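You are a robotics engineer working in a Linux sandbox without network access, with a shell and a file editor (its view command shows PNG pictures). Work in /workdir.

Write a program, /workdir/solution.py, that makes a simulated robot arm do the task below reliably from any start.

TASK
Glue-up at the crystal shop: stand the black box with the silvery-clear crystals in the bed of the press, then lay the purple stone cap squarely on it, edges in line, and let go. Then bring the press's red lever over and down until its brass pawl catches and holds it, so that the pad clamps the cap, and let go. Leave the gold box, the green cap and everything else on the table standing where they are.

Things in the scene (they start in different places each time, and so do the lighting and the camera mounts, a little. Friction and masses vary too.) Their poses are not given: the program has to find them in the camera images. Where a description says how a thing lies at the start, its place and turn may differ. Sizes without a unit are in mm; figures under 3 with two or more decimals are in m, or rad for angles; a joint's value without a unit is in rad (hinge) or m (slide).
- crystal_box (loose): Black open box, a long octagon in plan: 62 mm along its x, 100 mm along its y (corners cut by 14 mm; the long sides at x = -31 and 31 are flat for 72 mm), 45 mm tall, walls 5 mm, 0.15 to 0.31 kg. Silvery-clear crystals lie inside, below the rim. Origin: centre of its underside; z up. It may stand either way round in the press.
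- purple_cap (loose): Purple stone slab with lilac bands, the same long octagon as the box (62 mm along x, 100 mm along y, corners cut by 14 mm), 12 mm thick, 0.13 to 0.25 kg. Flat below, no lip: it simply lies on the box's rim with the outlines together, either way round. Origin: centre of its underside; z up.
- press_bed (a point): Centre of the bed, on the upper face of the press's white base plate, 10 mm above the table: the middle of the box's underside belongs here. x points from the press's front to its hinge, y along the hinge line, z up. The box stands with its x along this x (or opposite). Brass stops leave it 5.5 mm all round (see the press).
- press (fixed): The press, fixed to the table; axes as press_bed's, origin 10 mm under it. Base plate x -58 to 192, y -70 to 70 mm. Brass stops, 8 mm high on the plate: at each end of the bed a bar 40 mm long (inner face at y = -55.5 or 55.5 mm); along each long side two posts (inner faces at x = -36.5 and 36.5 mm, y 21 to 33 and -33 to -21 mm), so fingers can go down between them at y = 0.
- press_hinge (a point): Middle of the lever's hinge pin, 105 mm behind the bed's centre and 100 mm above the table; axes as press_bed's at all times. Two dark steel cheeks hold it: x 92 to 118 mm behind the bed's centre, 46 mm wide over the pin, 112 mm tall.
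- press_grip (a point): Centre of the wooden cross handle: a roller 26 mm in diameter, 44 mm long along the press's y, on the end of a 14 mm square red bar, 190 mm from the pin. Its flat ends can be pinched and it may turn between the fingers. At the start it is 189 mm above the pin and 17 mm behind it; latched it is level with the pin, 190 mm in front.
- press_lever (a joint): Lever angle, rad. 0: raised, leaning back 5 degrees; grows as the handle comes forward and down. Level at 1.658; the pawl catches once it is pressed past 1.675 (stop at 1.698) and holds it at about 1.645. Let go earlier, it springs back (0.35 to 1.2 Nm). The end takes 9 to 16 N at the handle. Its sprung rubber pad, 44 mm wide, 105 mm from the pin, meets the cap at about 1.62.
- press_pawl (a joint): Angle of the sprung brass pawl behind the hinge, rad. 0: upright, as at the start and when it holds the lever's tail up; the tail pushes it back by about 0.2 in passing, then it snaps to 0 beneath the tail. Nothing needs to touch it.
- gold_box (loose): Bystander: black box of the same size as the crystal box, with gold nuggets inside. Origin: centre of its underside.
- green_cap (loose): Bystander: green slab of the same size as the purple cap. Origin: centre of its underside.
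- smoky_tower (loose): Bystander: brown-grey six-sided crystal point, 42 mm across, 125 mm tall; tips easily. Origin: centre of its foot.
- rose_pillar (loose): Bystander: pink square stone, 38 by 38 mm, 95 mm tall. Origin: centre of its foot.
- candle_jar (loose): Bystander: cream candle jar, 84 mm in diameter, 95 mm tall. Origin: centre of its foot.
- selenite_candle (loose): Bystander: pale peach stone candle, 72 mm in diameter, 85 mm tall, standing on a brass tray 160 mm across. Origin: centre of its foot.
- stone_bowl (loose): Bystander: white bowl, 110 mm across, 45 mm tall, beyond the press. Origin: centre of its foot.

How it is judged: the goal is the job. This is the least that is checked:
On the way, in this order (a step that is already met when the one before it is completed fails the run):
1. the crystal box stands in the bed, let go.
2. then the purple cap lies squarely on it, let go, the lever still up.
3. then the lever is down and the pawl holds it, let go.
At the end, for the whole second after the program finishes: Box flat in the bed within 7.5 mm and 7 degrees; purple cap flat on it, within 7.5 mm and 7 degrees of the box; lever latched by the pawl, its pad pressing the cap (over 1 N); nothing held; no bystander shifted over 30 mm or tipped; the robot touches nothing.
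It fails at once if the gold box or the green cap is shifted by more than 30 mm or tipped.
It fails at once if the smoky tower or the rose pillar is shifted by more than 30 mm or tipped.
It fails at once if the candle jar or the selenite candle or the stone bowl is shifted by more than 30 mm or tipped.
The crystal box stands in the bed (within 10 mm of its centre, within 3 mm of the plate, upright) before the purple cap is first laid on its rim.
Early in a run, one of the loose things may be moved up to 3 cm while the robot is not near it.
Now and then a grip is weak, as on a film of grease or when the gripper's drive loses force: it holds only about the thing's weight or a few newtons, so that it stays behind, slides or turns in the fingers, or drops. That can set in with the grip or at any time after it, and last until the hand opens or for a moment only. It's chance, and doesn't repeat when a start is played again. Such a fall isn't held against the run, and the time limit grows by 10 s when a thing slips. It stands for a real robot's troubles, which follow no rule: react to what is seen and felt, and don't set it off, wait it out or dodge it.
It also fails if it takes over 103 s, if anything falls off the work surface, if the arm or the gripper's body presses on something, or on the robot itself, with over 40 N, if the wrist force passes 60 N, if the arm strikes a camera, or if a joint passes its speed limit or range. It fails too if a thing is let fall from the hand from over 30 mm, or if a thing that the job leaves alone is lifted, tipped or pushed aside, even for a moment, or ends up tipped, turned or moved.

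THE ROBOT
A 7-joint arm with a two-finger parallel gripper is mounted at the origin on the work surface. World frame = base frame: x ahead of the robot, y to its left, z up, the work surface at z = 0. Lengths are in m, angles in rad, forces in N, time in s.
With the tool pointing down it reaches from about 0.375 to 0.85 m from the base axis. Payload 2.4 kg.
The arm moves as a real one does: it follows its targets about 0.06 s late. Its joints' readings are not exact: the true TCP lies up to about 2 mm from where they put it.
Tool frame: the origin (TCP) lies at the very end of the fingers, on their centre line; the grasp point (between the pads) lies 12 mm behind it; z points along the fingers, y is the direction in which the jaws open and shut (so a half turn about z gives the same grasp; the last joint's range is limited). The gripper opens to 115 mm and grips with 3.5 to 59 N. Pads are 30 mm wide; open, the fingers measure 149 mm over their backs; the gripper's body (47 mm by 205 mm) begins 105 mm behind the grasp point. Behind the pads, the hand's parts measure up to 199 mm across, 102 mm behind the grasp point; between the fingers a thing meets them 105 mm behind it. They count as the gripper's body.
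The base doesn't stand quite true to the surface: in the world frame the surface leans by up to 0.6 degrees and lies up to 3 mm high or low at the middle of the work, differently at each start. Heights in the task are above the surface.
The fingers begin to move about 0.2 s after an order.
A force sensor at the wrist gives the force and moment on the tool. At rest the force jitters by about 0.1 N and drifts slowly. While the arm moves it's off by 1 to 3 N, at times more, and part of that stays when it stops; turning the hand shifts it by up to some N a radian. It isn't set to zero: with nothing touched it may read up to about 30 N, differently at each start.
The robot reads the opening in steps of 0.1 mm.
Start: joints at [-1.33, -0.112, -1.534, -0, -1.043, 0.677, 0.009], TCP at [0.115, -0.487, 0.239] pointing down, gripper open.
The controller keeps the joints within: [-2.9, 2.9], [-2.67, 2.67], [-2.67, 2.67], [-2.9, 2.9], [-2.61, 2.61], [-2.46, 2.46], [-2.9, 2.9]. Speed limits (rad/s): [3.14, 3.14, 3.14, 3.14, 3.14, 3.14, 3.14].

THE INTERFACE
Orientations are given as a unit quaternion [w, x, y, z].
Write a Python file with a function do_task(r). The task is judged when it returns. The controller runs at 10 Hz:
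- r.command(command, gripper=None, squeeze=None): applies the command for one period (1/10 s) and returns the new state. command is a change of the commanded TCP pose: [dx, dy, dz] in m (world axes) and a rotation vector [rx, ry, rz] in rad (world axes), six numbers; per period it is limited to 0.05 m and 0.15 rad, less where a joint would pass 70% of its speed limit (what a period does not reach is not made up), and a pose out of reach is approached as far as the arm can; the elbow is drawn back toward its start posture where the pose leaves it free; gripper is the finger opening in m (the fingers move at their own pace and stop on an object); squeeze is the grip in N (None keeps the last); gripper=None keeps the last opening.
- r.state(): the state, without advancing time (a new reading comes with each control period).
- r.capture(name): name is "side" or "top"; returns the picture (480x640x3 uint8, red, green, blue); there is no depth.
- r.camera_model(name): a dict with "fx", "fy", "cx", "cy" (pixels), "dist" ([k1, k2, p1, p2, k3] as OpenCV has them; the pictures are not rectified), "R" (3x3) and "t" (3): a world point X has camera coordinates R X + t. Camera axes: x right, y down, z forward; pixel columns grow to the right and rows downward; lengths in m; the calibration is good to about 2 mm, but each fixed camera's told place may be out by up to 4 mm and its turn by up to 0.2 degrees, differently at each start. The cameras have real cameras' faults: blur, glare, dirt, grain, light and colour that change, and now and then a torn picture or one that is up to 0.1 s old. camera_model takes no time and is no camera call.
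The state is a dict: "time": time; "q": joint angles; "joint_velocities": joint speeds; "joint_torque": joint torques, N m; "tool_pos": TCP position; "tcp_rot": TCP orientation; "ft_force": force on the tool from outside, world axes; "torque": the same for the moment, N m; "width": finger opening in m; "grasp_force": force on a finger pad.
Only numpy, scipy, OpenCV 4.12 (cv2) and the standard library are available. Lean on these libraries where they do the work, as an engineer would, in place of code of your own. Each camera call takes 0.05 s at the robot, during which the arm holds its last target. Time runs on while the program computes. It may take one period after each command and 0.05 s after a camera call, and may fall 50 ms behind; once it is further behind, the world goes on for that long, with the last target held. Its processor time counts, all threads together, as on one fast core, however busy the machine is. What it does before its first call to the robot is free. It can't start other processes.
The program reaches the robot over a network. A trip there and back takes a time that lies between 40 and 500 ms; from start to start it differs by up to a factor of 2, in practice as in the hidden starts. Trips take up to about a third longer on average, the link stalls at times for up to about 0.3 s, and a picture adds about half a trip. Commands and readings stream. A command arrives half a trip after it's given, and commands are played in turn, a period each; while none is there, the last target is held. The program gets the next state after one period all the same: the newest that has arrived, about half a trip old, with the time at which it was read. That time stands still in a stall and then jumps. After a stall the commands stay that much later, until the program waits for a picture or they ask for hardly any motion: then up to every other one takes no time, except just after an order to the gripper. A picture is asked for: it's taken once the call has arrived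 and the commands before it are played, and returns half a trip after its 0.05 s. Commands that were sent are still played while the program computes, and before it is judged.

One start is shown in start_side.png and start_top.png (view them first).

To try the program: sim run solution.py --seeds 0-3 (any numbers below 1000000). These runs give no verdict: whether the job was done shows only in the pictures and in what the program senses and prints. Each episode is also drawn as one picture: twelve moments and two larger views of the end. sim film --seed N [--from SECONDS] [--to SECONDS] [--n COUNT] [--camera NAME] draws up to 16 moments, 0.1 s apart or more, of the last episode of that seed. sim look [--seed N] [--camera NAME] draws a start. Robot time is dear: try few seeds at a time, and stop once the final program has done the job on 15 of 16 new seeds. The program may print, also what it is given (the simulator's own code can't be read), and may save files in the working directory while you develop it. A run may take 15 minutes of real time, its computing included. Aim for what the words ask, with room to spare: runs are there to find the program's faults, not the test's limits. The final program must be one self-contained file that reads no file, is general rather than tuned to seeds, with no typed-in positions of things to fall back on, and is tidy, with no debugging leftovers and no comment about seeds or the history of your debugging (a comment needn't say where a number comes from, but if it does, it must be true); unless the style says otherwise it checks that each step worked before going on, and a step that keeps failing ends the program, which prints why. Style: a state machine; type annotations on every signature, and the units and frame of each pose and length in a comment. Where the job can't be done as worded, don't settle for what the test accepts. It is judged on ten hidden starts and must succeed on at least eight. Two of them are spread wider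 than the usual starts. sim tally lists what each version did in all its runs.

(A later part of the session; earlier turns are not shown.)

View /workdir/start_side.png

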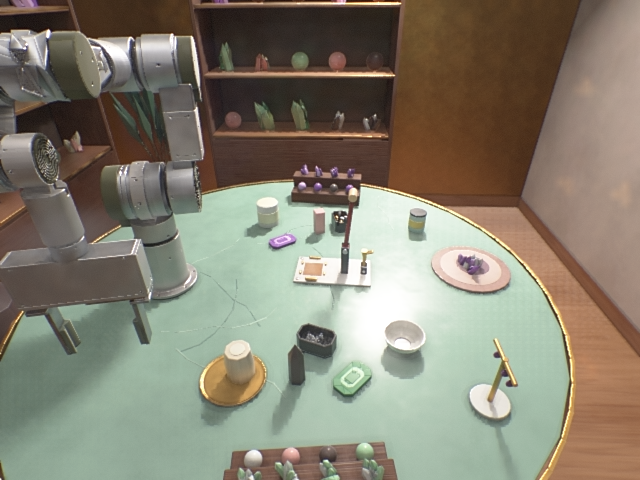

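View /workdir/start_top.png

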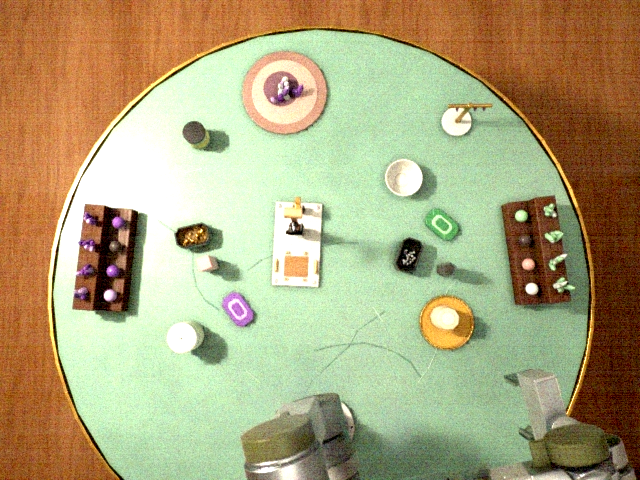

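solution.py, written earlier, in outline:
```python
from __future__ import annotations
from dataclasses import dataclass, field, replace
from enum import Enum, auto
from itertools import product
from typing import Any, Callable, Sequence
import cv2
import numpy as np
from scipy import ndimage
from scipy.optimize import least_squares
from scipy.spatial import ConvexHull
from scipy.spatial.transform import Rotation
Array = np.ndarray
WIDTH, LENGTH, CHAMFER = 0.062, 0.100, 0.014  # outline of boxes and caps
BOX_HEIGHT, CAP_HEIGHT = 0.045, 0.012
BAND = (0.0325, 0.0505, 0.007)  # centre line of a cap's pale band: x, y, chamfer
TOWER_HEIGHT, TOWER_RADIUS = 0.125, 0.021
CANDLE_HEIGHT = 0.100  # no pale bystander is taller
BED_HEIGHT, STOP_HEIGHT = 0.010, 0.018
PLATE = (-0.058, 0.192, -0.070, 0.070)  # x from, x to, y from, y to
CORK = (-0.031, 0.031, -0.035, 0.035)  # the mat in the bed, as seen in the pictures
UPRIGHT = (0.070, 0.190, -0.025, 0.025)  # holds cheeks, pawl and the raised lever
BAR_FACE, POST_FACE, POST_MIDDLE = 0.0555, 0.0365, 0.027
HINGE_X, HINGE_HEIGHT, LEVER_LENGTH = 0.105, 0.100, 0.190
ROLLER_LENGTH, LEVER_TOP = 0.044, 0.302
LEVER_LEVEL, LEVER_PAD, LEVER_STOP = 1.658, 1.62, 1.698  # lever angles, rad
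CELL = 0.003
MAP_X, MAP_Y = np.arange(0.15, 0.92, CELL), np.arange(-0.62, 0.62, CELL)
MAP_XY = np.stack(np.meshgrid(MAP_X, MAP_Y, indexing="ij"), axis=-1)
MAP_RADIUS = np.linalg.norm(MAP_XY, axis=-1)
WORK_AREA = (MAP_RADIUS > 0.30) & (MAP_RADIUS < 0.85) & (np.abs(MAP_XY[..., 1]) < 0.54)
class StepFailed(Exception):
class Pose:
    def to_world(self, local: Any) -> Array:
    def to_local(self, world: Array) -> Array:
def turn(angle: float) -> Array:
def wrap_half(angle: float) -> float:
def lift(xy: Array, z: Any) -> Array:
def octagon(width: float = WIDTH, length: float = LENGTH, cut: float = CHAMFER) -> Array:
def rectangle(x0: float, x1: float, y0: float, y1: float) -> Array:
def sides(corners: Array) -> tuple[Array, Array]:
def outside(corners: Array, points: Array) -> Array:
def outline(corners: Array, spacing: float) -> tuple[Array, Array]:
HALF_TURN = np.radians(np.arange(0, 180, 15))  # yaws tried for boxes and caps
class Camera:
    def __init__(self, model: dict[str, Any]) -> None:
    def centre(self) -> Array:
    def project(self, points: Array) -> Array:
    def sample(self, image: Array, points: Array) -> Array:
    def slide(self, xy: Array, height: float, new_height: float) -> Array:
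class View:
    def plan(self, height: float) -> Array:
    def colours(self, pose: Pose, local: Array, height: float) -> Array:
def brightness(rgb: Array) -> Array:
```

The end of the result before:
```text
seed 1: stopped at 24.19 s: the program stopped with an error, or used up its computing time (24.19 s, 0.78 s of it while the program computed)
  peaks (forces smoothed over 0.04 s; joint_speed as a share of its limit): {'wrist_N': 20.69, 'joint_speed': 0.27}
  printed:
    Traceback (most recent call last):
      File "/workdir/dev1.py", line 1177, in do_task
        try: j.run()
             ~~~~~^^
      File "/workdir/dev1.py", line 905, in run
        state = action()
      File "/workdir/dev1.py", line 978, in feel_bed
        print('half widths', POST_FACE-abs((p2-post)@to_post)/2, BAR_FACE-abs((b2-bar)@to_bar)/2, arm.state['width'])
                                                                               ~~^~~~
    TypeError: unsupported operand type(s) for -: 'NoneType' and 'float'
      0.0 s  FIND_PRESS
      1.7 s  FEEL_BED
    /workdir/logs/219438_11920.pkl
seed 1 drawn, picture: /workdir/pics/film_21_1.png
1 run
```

```bash
cd /workdir; cat > show.py <<'E'
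import pickle,sys,numpy as np,glob
from solution import *
np.set_printoptions(suppress=True,linewidth=200)
f=sys.argv[1] if sys.argv[1]!='-' else sorted(glob.glob('logs/*'))[-1]
d=pickle.load(open(f,'rb'));bed=Pose(*d['bed']);t0,t1=map(float,sys.argv[2:4]);k=int(sys.argv[4]) if len(sys.argv)>4 else 1
f0=d['L'][0]['ft_force']
for i,l in enumerate(d['L']):
    if t0<=l['time']<=t1 and i%k==0:
        p=l['tool_pos'];F=l['ft_force']-f0
        print('%.2f'%l['time'],(np.r_[bed.to_local(p[:2]),p[2]-l['floor']]*1e3).round(1),'tg',(np.r_[bed.to_local(l['target'][:2]),l['target'][2]]*1e3).round(1),'F',np.r_[F[:2]@turn(bed.yaw),F[2]].round(1),'w %.1f g %.1f'%(l['width']*1e3,l['grasp_force']),l['g'] or '')
E
python show.py - 3 25
```

```text
3.02 [-230.8 -552.   161.8] tg [-201.  -528.2  160. ] F [ 1.2 -1.1 -0.2] w 75.2 g 0.0 
3.13 [-192.9 -527.4  162.1] tg [-168.7 -503.   160. ] F [-0.3 -0.5  0.7] w 61.8 g 0.0 
3.23 [-160.6 -501.2  162.1] tg [-138.5 -475.1  160. ] F [ 1.   0.1 -1.5] w 49.5 g 0.0 
3.33 [-130.6 -472.6  162.2] tg [-110.7 -444.9  160. ] F [-0.4 -0.3 -1.4] w 37.0 g 0.0 
3.43 [-103.2 -441.7  162.2] tg [ -85.5 -412.4  160. ] F [ 1.5 -0.5  0.8] w 24.6 g 0.0 
3.53 [ -78.4 -408.6  162.2] tg [ -63.2 -378.   160. ] F [-2.3 -0.5 -0.6] w 12.2 g 0.0 
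3.63 [ -56.6 -373.5  162.3] tg [ -43.9 -341.7  160. ] F [ 1.2 -0.1 -1.6] w 2.1 g 0.0 
3.73 [ -37.9 -336.7  162.3] tg [ -27.8 -304.   160. ] F [ 1.2  0.6 -0.7] w 0.4 g 0.0 
3.83 [ -22.2 -298.4  162.3] tg [ -14.8 -265.1  160. ] F [ 0.5  0.2 -0.5] w 0.4 g 0.0 
3.93 [  -9.9 -259.   162.4] tg [  -5.1 -225.2  160. ] F [-1.1  0.1 -2.9] w 0.4 g 0.0 
4.03 [  -1.5 -222.   162.4] tg [   1.  -184.6  160. ] F [-0.8  0.6 -0.9] w 0.4 g 0.0 
4.13 [   4.5 -177.6  162.4] tg [   3.6 -143.6  160. ] F [1.1 1.  0.2] w 0.4 g 0.0 
4.23 [   6.3 -136.3  162.5] tg [   2.7 -102.6  160. ] F [ 1.4 -0.1 -1. ] w 0.4 g 0.0 
4.33 [  4.7 -95.1 162.5] tg [ -1.2 -64.5 160. ] F [0.5 0.7 1. ] w 0.4 g 0.0 
4.43 [  0.1 -58.  162.6] tg [ -5.8 -38.3 160. ] F [0.3 4.  0.5] w 0.4 g 0.0 
4.53 [ -4.5 -34.4 162.7] tg [ -8.2 -26.9 160. ] F [0.2 4.5 0.4] w 0.4 g 0.0 
4.63 [ -6.8 -26.1 162.7] tg [ -8.5 -25.5 160. ] F [0.9 2.3 0. ] w 0.4 g 0.0 
4.72 [ -7.4 -27.1 162.5] tg [ -8.5 -25.5 158.6] F [ 0.4 -0.4  0.2] w 0.4 g 0.0 
4.83 [ -7.2 -26.8 160.4] tg [ -8.5 -25.5 147.1] F [0.7 0.9 1.8] w 0.4 g 0.0 
4.93 [ -7.3 -26.7 148.8] tg [ -8.5 -25.5 122.3] F [-1.3  0.6  2.4] w 0.4 g 0.0 
5.03 [ -6.6 -26.9 121.9] tg [ -8.5 -25.5  89.5] F [-0.8 -0.7  1.7] w 0.4 g 0.0 
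5.13 [ -8.3 -27.1  87.3] tg [ -8.5 -25.5  56.7] F [ 0.5  0.3 -0.1] w 0.4 g 0.0 
5.23 [ -9.8 -27.2  54.4] tg [ -8.5 -25.5  31.9] F [ 0.8  2.3 -2.2] w 0.4 g 0.0 
5.33 [-11.3 -27.6  30.7] tg [ -8.5 -25.5  20.4] F [ 0.5  0.4 -2.5] w 0.4 g 0.0 
5.43 [-10.7 -27.5  21.7] tg [ -8.5 -25.5  19. ] F [ 1.   0.5 -2.1] w 0.4 g 0.0 
5.53 [ -8.1 -27.   22.7] tg [ -8.5 -25.5  19. ] F [1.2 0.9 1. ] w 0.4 g 0.0 
5.63 [ -9.1 -27.2  21.8] tg [ -8.5 -25.5  19. ] F [-0.8  0.5 -0.5] w 0.4 g 0.0 
5.73 [ -7.6 -27.   22.6] tg [ -8.5 -25.5  19. ] F [0.7 0.7 0.6] w 0.4 g 0.0 
5.83 [ -8.8 -27.1  21.9] tg [ -8.5 -25.5  19. ] F [-0.3  0.4 -0.6] w 0.4 g 0.0 
5.93 [ -7.8 -26.9  22.5] tg [ -8.5 -25.5  19. ] F [0.6 0.9 0.3] w 0.4 g 0.0 
6.03 [ -8.6 -27.1  22. ] tg [ -8.5 -25.5  19. ] F [-0.3  0.3 -0.3] w 0.4 g 0.0 
6.13 [ -7.7 -27.1  22.4] tg [ -8.5 -25.5  19. ] F [0.6 0.7 0. ] w 0.4 g 0.0 
6.23 [ -8.2 -27.3  22.1] tg [ -8.5 -25.5  19. ] F [-0.4  0.8 -0.3] w 0.4 g 0.0 
6.33 [ -7.8 -27.3  22.3] tg [ -8.5 -25.5  19. ] F [-0.2  0.7 -0.2] w 0.4 g 0.0 
6.43 [ -8.  -27.4  22.2] tg [ -8.5 -25.5  19. ] F [-0.1  0.8 -0.1] w 0.4 g 0.0 
6.53 [ -7.8 -27.4  22.3] tg [ -8.  -27.4  22.2] F [ 0.5  0.4 -0.1] w 0.4 g 0.0 
6.63 [ -7.7 -27.4  22.2] tg [ -8.  -27.4  20.8] F [0.3 0.6 0. ] w 0.4 g 0.0 
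6.73 [ -7.2 -27.3  21.4] tg [ -8.  -27.4  19.4] F [0.2 0.2 0.2] w 0.4 g 0.0 
6.83 [ -8.  -27.4  19.9] tg [ -8.  -27.4  19.2] F [ 0.3  0.9 -0.7] w 0.4 g 0.0 
6.93 [ -8.6 -27.5  19.3] tg [ -8.  -27.4  18.4] F [ 0.2  0.7 -0.1] w 0.4 g 0.0 
7.03 [ -8.7 -27.6  18.5] tg [ -8.  -27.4  17. ] F [0.6 0.5 0. ] w 0.4 g 0.0 
7.13 [ -9.1 -27.6  16.7] tg [ -8.  -27.4  16.3] F [-0.   0.7  0.1] w 0.4 g 0.0 
7.23 [ -9.  -27.6  15.8] tg [ -8.  -27.4  15.5] F [ 0.2  0.3 -0.2] w 0.4 g 0.0 
7.33 [ -8.5 -27.5  15.2] tg [ -8.  -27.4  14.1] F [-0.   0.4  0.3] w 0.4 g 0.0 
7.43 [ -8.5 -27.5  13.7] tg [ -8.  -27.4  12.8] F [ 0.2  0.5 -0. ] w 0.4 g 0.0 
7.53 [ -8.8 -27.5  12.4] tg [ -8.  -27.4  12.2] F [ 0.   0.5 -0.2] w 0.4 g 0.0 
7.63 [ -8.5 -27.5  11.7] tg [ -8.  -27.4  10.8] F [0.2 0.5 0.1] w 0.4 g 0.0 
7.73 [ -8.2 -27.5  10.4] tg [ -8.  -27.4   9.4] F [0.4 0.4 0.5] w 0.4 g 0.0 
7.84 [ -8.6 -27.5   9.2] tg [ -8.  -27.4   8.7] F [-1.   0.9  1. ] w 0.4 g 0.1 
7.93 [ -8.  -27.5   9.1] tg [ -8.  -27.4   7.4] F [-0.3  0.  10. ] w 0.4 g 5.4 
8.03 [ -8.  -27.5   9.1] tg [ -8.  -27.4   6.2] F [-1.9  0.1 13.1] w 0.4 g 6.2 
8.13 [ -8.  -27.5   9. ] tg [ -8.  -27.4   9.1] F [-2.6  0.1 17.9] w 0.4 g 8.8 
8.23 [ -8.  -27.5   9. ] tg [ -8.  -27.4  10.6] F [-2.6  0.2 18.5] w 0.4 g 9.2 
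8.33 [ -8.  -27.5   9.1] tg [ -8.  -27.4  12.1] F [-2.1 -0.  15.5] w 0.4 g 7.6 
8.43 [ -8.  -27.5   9.1] tg [ -8.  -27.4  12.1] F [-1.   0.2  9.7] w 0.4 g 4.8 
8.53 [ -8.  -27.5   9.1] tg [ -8.  -27.4  12.1] F [-1.1  0.1  9.9] w 0.4 g 4.9 
8.63 [ -8.  -27.5   9.1] tg [ -8.  -27.4  12.1] F [-1.1  0.1 10.1] w 0.4 g 4.9 
8.73 [ -8.  -27.5   9.1] tg [ -8.  -27.4  12.1] F [-1.   0.1  9.9] w 0.4 g 4.9 
8.83 [ -8.  -27.5   9.1] tg [ -8.  -27.4  12.1] F [-1.1  0.1 10. ] w 0.4 g 4.9 
8.93 [ -8.  -27.5   9.1] tg [ -8.  -27.4  12.1] F [-1.1  0.1  9.9] w 0.4 g 4.9 
9.03 [ -8.  -27.5   9.1] tg [ -8.  -27.4  12.1] F [-1.   0.1  9.9] w 0.4 g 4.9 
9.14 [ -8.  -27.5   9.1] tg [ -8.  -27.5   9.1] F [-1.   0.2  9.9] w 0.4 g 4.9 
9.23 [ -8.  -27.5   9.1] tg [ -8.  -28.9   9.1] F [-1.2  0.9  9.9] w 0.4 g 4.9 
9.33 [ -8.  -27.6   9.1] tg [ -8.  -30.3   9.1] F [-1.8  4.4  8. ] w 0.4 g 4.0 
9.43 [ -8.  -27.7   9.2] tg [ -8.  -30.5   9.1] F [-2.   6.1  6.3] w 0.4 g 3.1 
9.53 [ -7.9 -27.9   9.2] tg [ -8.  -30.6   9.1] F [-1.7  5.5  5.9] w 0.4 g 3.0 
9.63 [ -7.9 -27.9   9.2] tg [ -8.  -27.7   9.1] F [-1.6  5.6  5.9] w 0.4 g 3.0 
9.73 [ -7.9 -27.9   9.2] tg [ -8.  -25.    9.1] F [-0.5  0.9  5.5] w 0.4 g 2.6 
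9.83 [ -7.9 -27.3   9.1] tg [ -8.  -19.3   9.1] F [ 0.9 -5.4  4.8] w 0.4 g 2.3 
9.93 [ -9.2 -20.    9.2] tg [ -8.  -16.7   9.1] F [ 0.4  1.2 -0.2] w 0.4 g 0.1 
10.03 [ -9.2 -17.2  10. ] tg [ -8.  -16.7   9.1] F [ 0.6  0.9 -0.1] w 0.4 g 0.0 
10.12 [ -8.5 -16.7  10.9] tg [ -8.  -16.7   9.1] F [0.6 0.2 0.4] w 0.4 g 0.0 
10.23 [ -8.4 -16.2  11.3] tg [ -8.  -16.7   9.1] F [0.5 0.4 0.1] w 0.4 g 0.0 
10.33 [ -8.2 -16.   11.6] tg [ -8.  -16.7   9.1] F [ 0.5  0.5 -0.1] w 0.4 g 0.0 
10.43 [ -8.1 -15.9  11.7] tg [ -8.  -16.7   9.1] F [0.5 0.6 0.2] w 0.4 g 0.0 
10.53 [ -8.4 -16.2  11.8] tg [ -8.  -16.7   9.1] F [ 0.5  0.7 -0.1] w 0.4 g 0.0 
10.63 [ -8.4 -16.3  11.8] tg [ -8.  -16.7   9.1] F [ 0.5  0.7 -0.1] w 0.4 g 0.0 
10.73 [ -8.4 -16.3  11.9] tg [ -8.4 -16.3  11.8] F [ 0.5  0.6 -0. ] w 0.4 g 0.0 
10.83 [ -8.6 -16.4  11.9] tg [ -9.8 -16.3  11.8] F [ 0.6  0.8 -0. ] w 0.4 g 0.0 
10.93 [ -9.5 -16.3  11.8] tg [-11.2 -16.3  11.8] F [ 0.5  0.7 -0.2] w 0.4 g 0.0 
11.03 [-10.6 -16.2  12.3] tg [-11.6 -16.3  11.8] F [0.2 0.6 0.3] w 0.4 g 0.0 
11.13 [-11.8 -16.4  12.1] tg [-12.5 -16.3  11.8] F [ 0.5  0.5 -0.4] w 0.4 g 0.0 
11.23 [-13.2 -16.5  12. ] tg [-13.6 -16.3  11.8] F [ 0.2  0.4 -0. ] w 0.4 g 0.0 
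11.33 [-14.2 -16.5  12. ] tg [-14.8 -16.3  11.8] F [0.4 0.7 0.1] w 0.4 g 0.0 
11.43 [-15.3 -16.5  12.1] tg [-16.2 -16.3  11.8] F [ 0.3  0.2 -0.3] w 0.4 g 0.0 
11.53 [-16.7 -16.4  12. ] tg [-17.2 -16.3  11.8] F [ 0.4  0.2 -0. ] w 0.4 g 0.0 
11.63 [-17.6 -16.4  12. ] tg [-18.3 -16.3  11.8] F [ 0.3  0.4 -0.1] w 0.4 g 0.0 
11.73 [-17.8 -16.4  12.1] tg [-19.7 -16.3  11.8] F [ 1.6  0.5 -1.1] w 0.4 g 0.6 
11.83 [-17.8 -16.4  12.2] tg [-20.6 -16.3  11.8] F [ 3.3 -0.1 -2.7] w 0.4 g 1.5 
11.93 [-17.9 -16.4  12.3] tg [-20.8 -16.3  11.8] F [ 5.  -0.4 -4.3] w 0.4 g 2.3 
12.03 [-17.9 -16.4  12.3] tg [-20.8 -16.3  11.8] F [ 5.8 -0.4 -4.4] w 0.4 g 2.6 
12.13 [-17.9 -16.4  12.3] tg [-20.9 -16.3  11.8] F [ 5.7 -0.4 -4.2] w 0.4 g 2.6 
12.23 [-17.9 -16.4  12.3] tg [-17.9 -16.3  11.8] F [ 5.7 -0.4 -4.1] w 0.4 g 2.6 
12.33 [-17.8 -16.4  12.1] tg [-15.4 -16.3  11.8] F [ 4.  -0.8  0.3] w 0.4 g 1.7 
12.43 [-17.8 -16.3  11.9] tg [-12.9 -16.3  11.8] F [ 1.6 -0.9  1.3] w 0.4 g 0.7 
12.53 [-17.  -15.7  11.1] tg [-12.9 -16.3  11.8] F [0.5 0.9 0.1] w 0.4 g 0.0 
12.63 [-15.9 -15.6  11.2] tg [-12.9 -16.3  11.8] F [0.1 1.  0.4] w 0.4 g 0.0 
12.73 [-14.7 -16.   11.6] tg [-12.9 -16.3  11.8] F [0.2 0.4 0.4] w 0.4 g 0.0 
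12.83 [-14.1 -16.3  11.8] tg [-12.9 -16.3  11.8] F [ 0.4  0.5 -0. ] w 0.4 g 0.0 
12.93 [-13.7 -16.5  11.8] tg [-12.9 -16.3  11.8] F [0.4 0.7 0. ] w 0.4 g 0.0 
13.03 [-13.5 -16.7  11.9] tg [-12.9 -16.3  11.8] F [0.3 0.4 0.1] w 0.4 g 0.0 
13.13 [-13.3 -16.8  11.9] tg [-13.1 -16.4  11.9] F [0.3 0.5 0.2] w 0.4 g 0.0 
13.23 [-13.1 -16.7  11.9] tg [-10.7 -16.4  11.9] F [-0.4  0.5  0.2] w 0.4 g 0.0 
13.33 [ -9.4 -16.6  12.2] tg [ -0.1 -16.4  11.9] F [-1.8  0.6 -0. ] w 0.4 g 0.0 
13.43 [  3.6 -16.7  12.2] tg [ 10.6 -16.4  11.9] F [ 0.5  0.2 -0. ] w 0.4 g 0.0 
13.53 [ 13.7 -16.8  11.4] tg [ 12.9 -16.4  11.9] F [ 2.9  0.6 -0.5] w 0.4 g 0.0 
13.63 [ 13.1 -16.9  10.7] tg [ 12.9 -16.4  11.9] F [ 0.4  0.8 -0.5] w 0.4 g 0.0 
13.73 [ 13.6 -17.   11.1] tg [ 12.9 -16.4  11.9] F [ 1.   0.9 -0.2] w 0.4 g 0.0 
13.83 [ 13.1 -17.1  10.8] tg [ 12.9 -16.4  11.9] F [ 0.6  0.6 -0.7] w 0.4 g 0.0 
13.93 [ 13.4 -16.9  11.1] tg [ 12.9 -16.4  11.9] F [ 0.4  0.9 -0.4] w 0.4 g 0.0 
14.03 [ 13.5 -17.   11.4] tg [ 12.9 -16.4  11.9] F [ 0.2  0.6 -0.3] w 0.4 g 0.0 
14.13 [ 13.9 -16.9  12. ] tg [ 13.1 -16.6  11.7] F [ 0.2  0.6 -0.1] w 0.4 g 0.0 
14.23 [ 13.9 -16.6  12.2] tg [ 14.5 -16.6  11.7] F [0.3 0.7 0.3] w 0.4 g 0.0 
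14.33 [ 13.8 -16.6  12.3] tg [ 15.9 -16.6  11.7] F [-0.5  0.3 -0.3] w 0.4 g 0.0 
14.43 [ 16.4 -16.1  13.3] tg [ 16.9 -16.6  11.7] F [ 0.7  0.8 -0.1] w 0.4 g 0.0 
14.53 [ 16.4 -16.1  12.8] tg [ 16.9 -16.6  11.7] F [ 0.3  0.9 -0.3] w 0.4 g 0.0 
14.63 [ 15.9 -16.2  12.2] tg [ 18.3 -16.6  11.7] F [-0.2  0.8 -0.2] w 0.4 g 0.0 
14.73 [ 18.3 -16.3  12.2] tg [ 19.4 -16.6  11.7] F [0.5 0.4 0.1] w 0.4 g 0.0 
14.83 [ 19.3 -16.4  12. ] tg [ 19.4 -16.6  11.7] F [ 0.6  0.7 -0.1] w 0.4 g 0.0 
14.93 [ 19.  -16.5  11.8] tg [ 20.8 -16.6  11.7] F [-0.4  0.8 -0. ] w 0.4 g 0.0 
15.03 [ 21.  -16.5  12. ] tg [ 22.2 -16.6  11.7] F [ 0.5  0.1 -0.1] w 0.4 g 0.0 
15.13 [ 22.4 -16.5  11.9] tg [ 22.2 -16.6  11.7] F [0.7 0.2 0.2] w 0.4 g 0.0 
15.23 [ 22.  -16.5  11.8] tg [ 23.6 -16.6  11.7] F [-0.2  0.6 -0.2] w 0.4 g 0.0 
15.33 [ 23.8 -16.6  11.9] tg [ 25.  -16.6  11.7] F [ 0.5  0.2 -0.3] w 0.4 g 0.0 
15.43 [ 25.3 -16.5  11.9] tg [ 25.  -16.6  11.7] F [0.8 0.4 0.3] w 0.4 g 0.0 
15.53 [ 25.  -16.5  11.8] tg [ 26.4 -16.6  11.7] F [-0.   0.6 -0.2] w 0.4 g 0.0 
15.63 [ 25.4 -16.5  11.8] tg [ 27.8 -16.6  11.7] F [-1.5  0.4  1.4] w 0.4 g 1.0 
15.73 [ 25.4 -16.5  11.8] tg [ 28.  -16.6  11.7] F [-3.6  1.2  3.6] w 0.4 g 2.0 
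15.83 [ 25.4 -16.5  11.7] tg [ 28.4 -16.6  11.7] F [-4.3  1.   3.5] w 0.4 g 2.2 
15.93 [ 25.4 -16.6  11.7] tg [ 28.4 -16.6  11.7] F [-5.5  1.2  4.7] w 0.4 g 2.8 
16.03 [ 25.4 -16.6  11.7] tg [ 28.4 -16.6  11.7] F [-5.8  1.1  4.6] w 0.4 g 2.8 
16.13 [ 25.4 -16.6  11.7] tg [ 25.4 -16.6  11.7] F [-5.7  1.1  4.6] w 0.4 g 2.8 
16.23 [ 25.4 -16.6  11.7] tg [ 21.8 -16.6  11.7] F [-3.4  1.6  1. ] w 0.4 g 1.7 
16.33 [ 25.1 -17.   11.7] tg [  9.  -16.6  11.7] F [ 3.7  0.6 -0.2] w 0.4 g 0.0 
16.43 [ 10.4 -17.6  12.4] tg [  5.4 -16.6  11.7] F [-3.1  1.5  0.1] w 0.4 g 0.0 
16.53 [  8.  -17.5  13. ] tg [  5.4 -14.3  11.7] F [-0.5 -0.6  0. ] w 0.4 g 0.0 
16.63 [  7.  -13.6  12.8] tg [ 5.4  0.5 11.7] F [ 0.1 -3.5  0.1] w 0.4 g 0.0 
16.73 [ 4.5  4.2 11.7] tg [ 5.4 21.3 11.7] F [-0.3  0.8 -0.4] w 0.4 g 0.0 
16.83 [ 4.7 25.8 11.6] tg [ 5.4 36.2 11.7] F [ 0.7  3.8 -1. ] w 0.4 g 0.0 
16.93 [ 4.6 32.  11.6] tg [ 5.4 38.4 11.7] F [  2.6 -15.4   2.6] w 0.4 g 7.9 
17.03 [ 4.5 32.  11.7] tg [ 5.4 38.4 11.7] F [  2.9 -16.1   4.6] w 0.4 g 8.3 
17.13 [ 4.5 32.  11.7] tg [ 5.4 38.4 11.7] F [  2.7 -15.8   3.2] w 0.4 g 8.2 
17.23 [ 4.5 32.  11.7] tg [ 5.4 38.4 11.7] F [  2.8 -15.8   3.6] w 0.4 g 8.3 
17.33 [ 4.5 32.  11.7] tg [ 5.4 38.4 11.7] F [  2.7 -15.8   3.4] w 0.4 g 8.2 
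17.43 [ 4.5 32.  11.7] tg [ 5.4 38.4 11.7] F [  2.8 -15.7   3.5] w 0.4 g 8.2 
17.53 [ 4.5 32.  11.7] tg [ 5.4 38.4 11.7] F [  2.9 -15.8   3.5] w 0.4 g 8.2 
17.63 [ 4.5 32.  11.7] tg [ 5.4 38.4 11.7] F [  2.8 -15.7   3.5] w 0.4 g 8.2 
17.73 [ 4.5 32.  11.7] tg [ 4.5 32.  11.7] F [  2.8 -15.7   3.5] w 0.4 g 8.2 
17.83 [ 4.5 32.  11.7] tg [ 4.5 33.4 11.7] F [  2.7 -15.5   3.4] w 0.4 g 8.1 
17.93 [ 4.5 32.  11.7] tg [ 4.5 34.8 11.7] F [  3.  -17.7   3.5] w 0.4 g 9.3 
18.03 [ 4.5 32.  11.7] tg [ 4.5 35.  11.7] F [  3.1 -19.6   4. ] w 0.4 g 10.2 
18.13 [ 4.5 32.  11.7] tg [ 4.5 35.  11.7] F [  3.1 -19.6   4.1] w 0.4 g 10.1 
18.23 [ 4.5 32.  11.7] tg [ 4.5 35.  11.7] F [  3.1 -19.6   4.1] w 0.4 g 10.1 
18.33 [ 4.5 32.  11.7] tg [ 4.5 35.  11.7] F [  3.1 -19.7   4. ] w 0.4 g 10.1 
18.43 [ 4.5 32.  11.7] tg [ 4.5 35.  11.7] F [  3.  -19.7   4. ] w 0.4 g 10.1 
18.53 [ 4.5 32.  11.7] tg [ 4.5 35.  11.7] F [  3.1 -19.6   4.2] w 0.4 g 10.1 
18.63 [ 4.5 32.  11.7] tg [ 4.5 35.  11.7] F [  3.1 -19.5   4.1] w 0.4 g 10.1 
18.73 [ 4.5 32.  11.7] tg [ 4.5 35.  11.7] F [  3.1 -19.7   4.1] w 0.4 g 10.1 
18.83 [ 4.5 32.  11.7] tg [ 4.5 35.  11.7] F [  3.  -19.6   4.1] w 0.4 g 10.1 
18.93 [ 4.5 32.  11.7] tg [ 4.5 35.  11.7] F [  3.1 -19.7   4.2] w 0.4 g 10.1 
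19.04 [ 4.5 32.  11.7] tg [ 4.5 35.  11.7] F [  3.1 -19.7   4. ] w 0.4 g 10.1 
19.13 [ 4.5 32.  11.7] tg [ 4.5 35.  11.7] F [  3.1 -19.6   4.1] w 0.4 g 10.1 
19.23 [ 4.5 32.  11.7] tg [ 4.5 35.  11.7] F [  3.1 -19.7   4.1] w 0.4 g 10.1 
19.33 [ 4.5 32.  11.7] tg [ 4.5 35.  11.7] F [  3.1 -19.7   4.2] w 0.4 g 10.1 
19.43 [ 4.5 32.  11.7] tg [ 4.5 35.  11.7] F [  3.1 -19.7   4.1] w 0.4 g 10.1 
19.53 [ 4.5 32.  11.7] tg [ 4.5 35.  11.7] F [  3.2 -19.7   4.1] w 0.4 g 10.1 
19.63 [ 4.5 32.  11.7] tg [ 4.5 35.  11.7] F [  3.1 -19.7   4. ] w 0.4 g 10.1 
19.73 [ 4.5 32.  11.7] tg [ 4.5 35.  11.7] F [  3.1 -19.7   4.1] w 0.4 g 10.1 
19.84 [ 4.5 32.  11.7] tg [ 4.5 35.  11.7] F [  3.1 -19.8   4.2] w 0.4 g 10.1 
19.93 [ 4.5 32.  11.7] tg [ 4.5 35.  11.7] F [  3.1 -19.7   4. ] w 0.4 g 10.1 
20.03 [ 4.5 32.  11.7] tg [ 4.5 35.  11.7] F [  3.1 -19.7   4.2] w 0.4 g 10.1 
20.13 [ 4.5 32.  11.7] tg [ 4.5 35.  11.7] F [  3.  -19.8   4.1] w 0.4 g 10.1 
20.23 [ 4.5 32.  11.7] tg [ 4.5 35.  11.7] F [  3.1 -19.6   4. ] w 0.4 g 10.1 
20.33 [ 4.5 32.  11.7] tg [ 4.5 35.  11.7] F [  3.1 -19.7   4.1] w 0.4 g 10.1 
20.43 [ 4.5 32.  11.7] tg [ 4.5 35.  11.7] F [  3.  -19.7   4. ] w 0.4 g 10.1 
20.53 [ 4.5 32.  11.7] tg [ 4.5 35.  11.7] F [  3.1 -19.8   4.1] w 0.4 g 10.1 
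20.63 [ 4.5 32.  11.7] tg [ 4.5 35.  11.7] F [  3.1 -19.7   4.1] w 0.4 g 10.1 
20.73 [ 4.5 32.  11.7] tg [ 4.5 35.  11.7] F [  3.1 -19.8   4.1] w 0.4 g 10.1 
20.83 [ 4.5 32.  11.7] tg [ 4.5 35.  11.7] F [  3.1 -19.8   4.1] w 0.4 g 10.1 
20.93 [ 4.5 32.  11.7] tg [ 4.5 35.  11.7] F [  3.1 -19.8   4.1] w 0.4 g 10.1 
21.03 [ 4.5 32.  11.7] tg [ 4.5 35.  11.7] F [  3.  -19.7   4.1] w 0.4 g 10.1 
21.13 [ 4.5 32.  11.7] tg [ 4.5 35.  11.7] F [  3.1 -19.7   4.2] w 0.4 g 10.1 
21.23 [ 4.5 32.  11.7] tg [ 4.5 35.  11.7] F [  3.1 -19.7   4.1] w 0.4 g 10.1 
21.33 [ 4.5 32.  11.7] tg [ 4.5 35.  11.7] F [  3.1 -19.7   4.2] w 0.4 g 10.1 
21.43 [ 4.5 32.  11.7] tg [ 4.5 35.  11.7] F [  3.  -19.7   4.2] w 0.4 g 10.1 
21.53 [ 4.5 32.  11.7] tg [ 4.5 35.  11.7] F [  3.  -19.8   4.2] w 0.4 g 10.1 
21.63 [ 4.5 32.  11.7] tg [ 4.5 35.  11.7] F [  3.2 -19.8   4.3] w 0.4 g 10.1 
21.73 [ 4.5 32.  11.7] tg [ 4.5 35.  11.7] F [  3.1 -19.8   4.2] w 0.4 g 10.1 
21.83 [ 4.5 32.  11.7] tg [ 4.5 35.  11.7] F [  3.1 -19.8   4.2] w 0.4 g 10.1 
21.93 [ 4.5 32.  11.7] tg [ 4.5 35.  11.7] F [  3.1 -19.7   4.1] w 0.4 g 10.1 
22.03 [ 4.5 32.  11.7] tg [ 4.5 35.  11.7] F [  3.1 -19.7   4.1] w 0.4 g 10.1 
22.13 [ 4.5 32.  11.7] tg [ 4.5 35.  11.7] F [  3.1 -19.7   4.1] w 0.4 g 10.1 
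22.23 [ 4.5 32.  11.7] tg [ 4.5 35.  11.7] F [  3.1 -19.8   4.1] w 0.4 g 10.1 
22.33 [ 4.5 32.  11.7] tg [ 4.5 35.  11.7] F [  3.1 -19.8   4.2] w 0.4 g 10.1 
22.43 [ 4.5 32.  11.7] tg [ 4.5 35.  11.7] F [  3.1 -19.8   4.2] w 0.4 g 10.1 
22.53 [ 4.5 32.  11.7] tg [ 4.5 35.  11.7] F [  3.1 -19.7   4.2] w 0.4 g 10.1 
22.63 [ 4.5 32.  11.7] tg [ 4.5 35.  11.7] F [  3.1 -19.8   4.2] w 0.4 g 10.1 
22.73 [ 4.5 32.  11.7] tg [ 4.5 35.  11.7] F [  3.1 -19.8   4.2] w 0.4 g 10.1 
22.83 [ 4.5 32.  11.7] tg [ 4.5 35.  11.7] F [  3.1 -19.8   4.2] w 0.4 g 10.1 
22.93 [ 4.5 32.  11.7] tg [ 4.5 35.  11.7] F [  3.2 -19.8   4.2] w 0.4 g 10.1 
23.03 [ 4.5 32.  11.7] tg [ 4.5 35.  11.7] F [  3.1 -19.8   4.2] w 0.4 g 10.1 
23.13 [ 4.5 32.  11.7] tg [ 4.5 35.  11.7] F [  3.1 -19.8   4.3] w 0.4 g 10.1 
23.23 [ 4.5 32.  11.7] tg [ 4.5 35.  11.7] F [  3.1 -19.8   4.3] w 0.4 g 10.1 
23.33 [ 4.5 32.  11.7] tg [ 4.5 35.  11.7] F [  3.1 -19.7   4.3] w 0.4 g 10.1 
23.43 [ 4.5 32.  11.7] tg [ 4.5 35.  11.7] F [  3.  -19.7   4.3] w 0.4 g 10.1 
23.53 [ 4.5 32.  11.7] tg [ 4.5 35.  11.7] F [  3.1 -19.8   4.2] w 0.4 g 10.1 
23.63 [ 4.5 32.  11.7] tg [ 4.5 35.  11.7] F [  3.  -19.8   4.2] w 0.4 g 10.1 
23.73 [ 4.5 32.  11.7] tg [ 4.5 35.  11.7] F [  3.1 -19.7   4.2] w 0.4 g 10.1 
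23.83 [ 4.5 32.  11.7] tg [ 4.5 35.  11.7] F [  3.1 -19.8   4.3] w 0.4 g 10.1 
23.93 [ 4.5 32.  11.7] tg [ 4.5 35.  11.7] F [  3.1 -19.7   4.2] w 0.4 g 10.1 
24.03 [ 4.5 32.  11.7] tg [ 4.5 35.  11.7] F [  3.2 -19.7   4.3] w 0.4 g 10.1 
24.13 [ 4.5 32.  11.7] tg [ 4.5 30.  11.7] F [  2.9 -19.6   4.3] w 0.4 g 10.1
```

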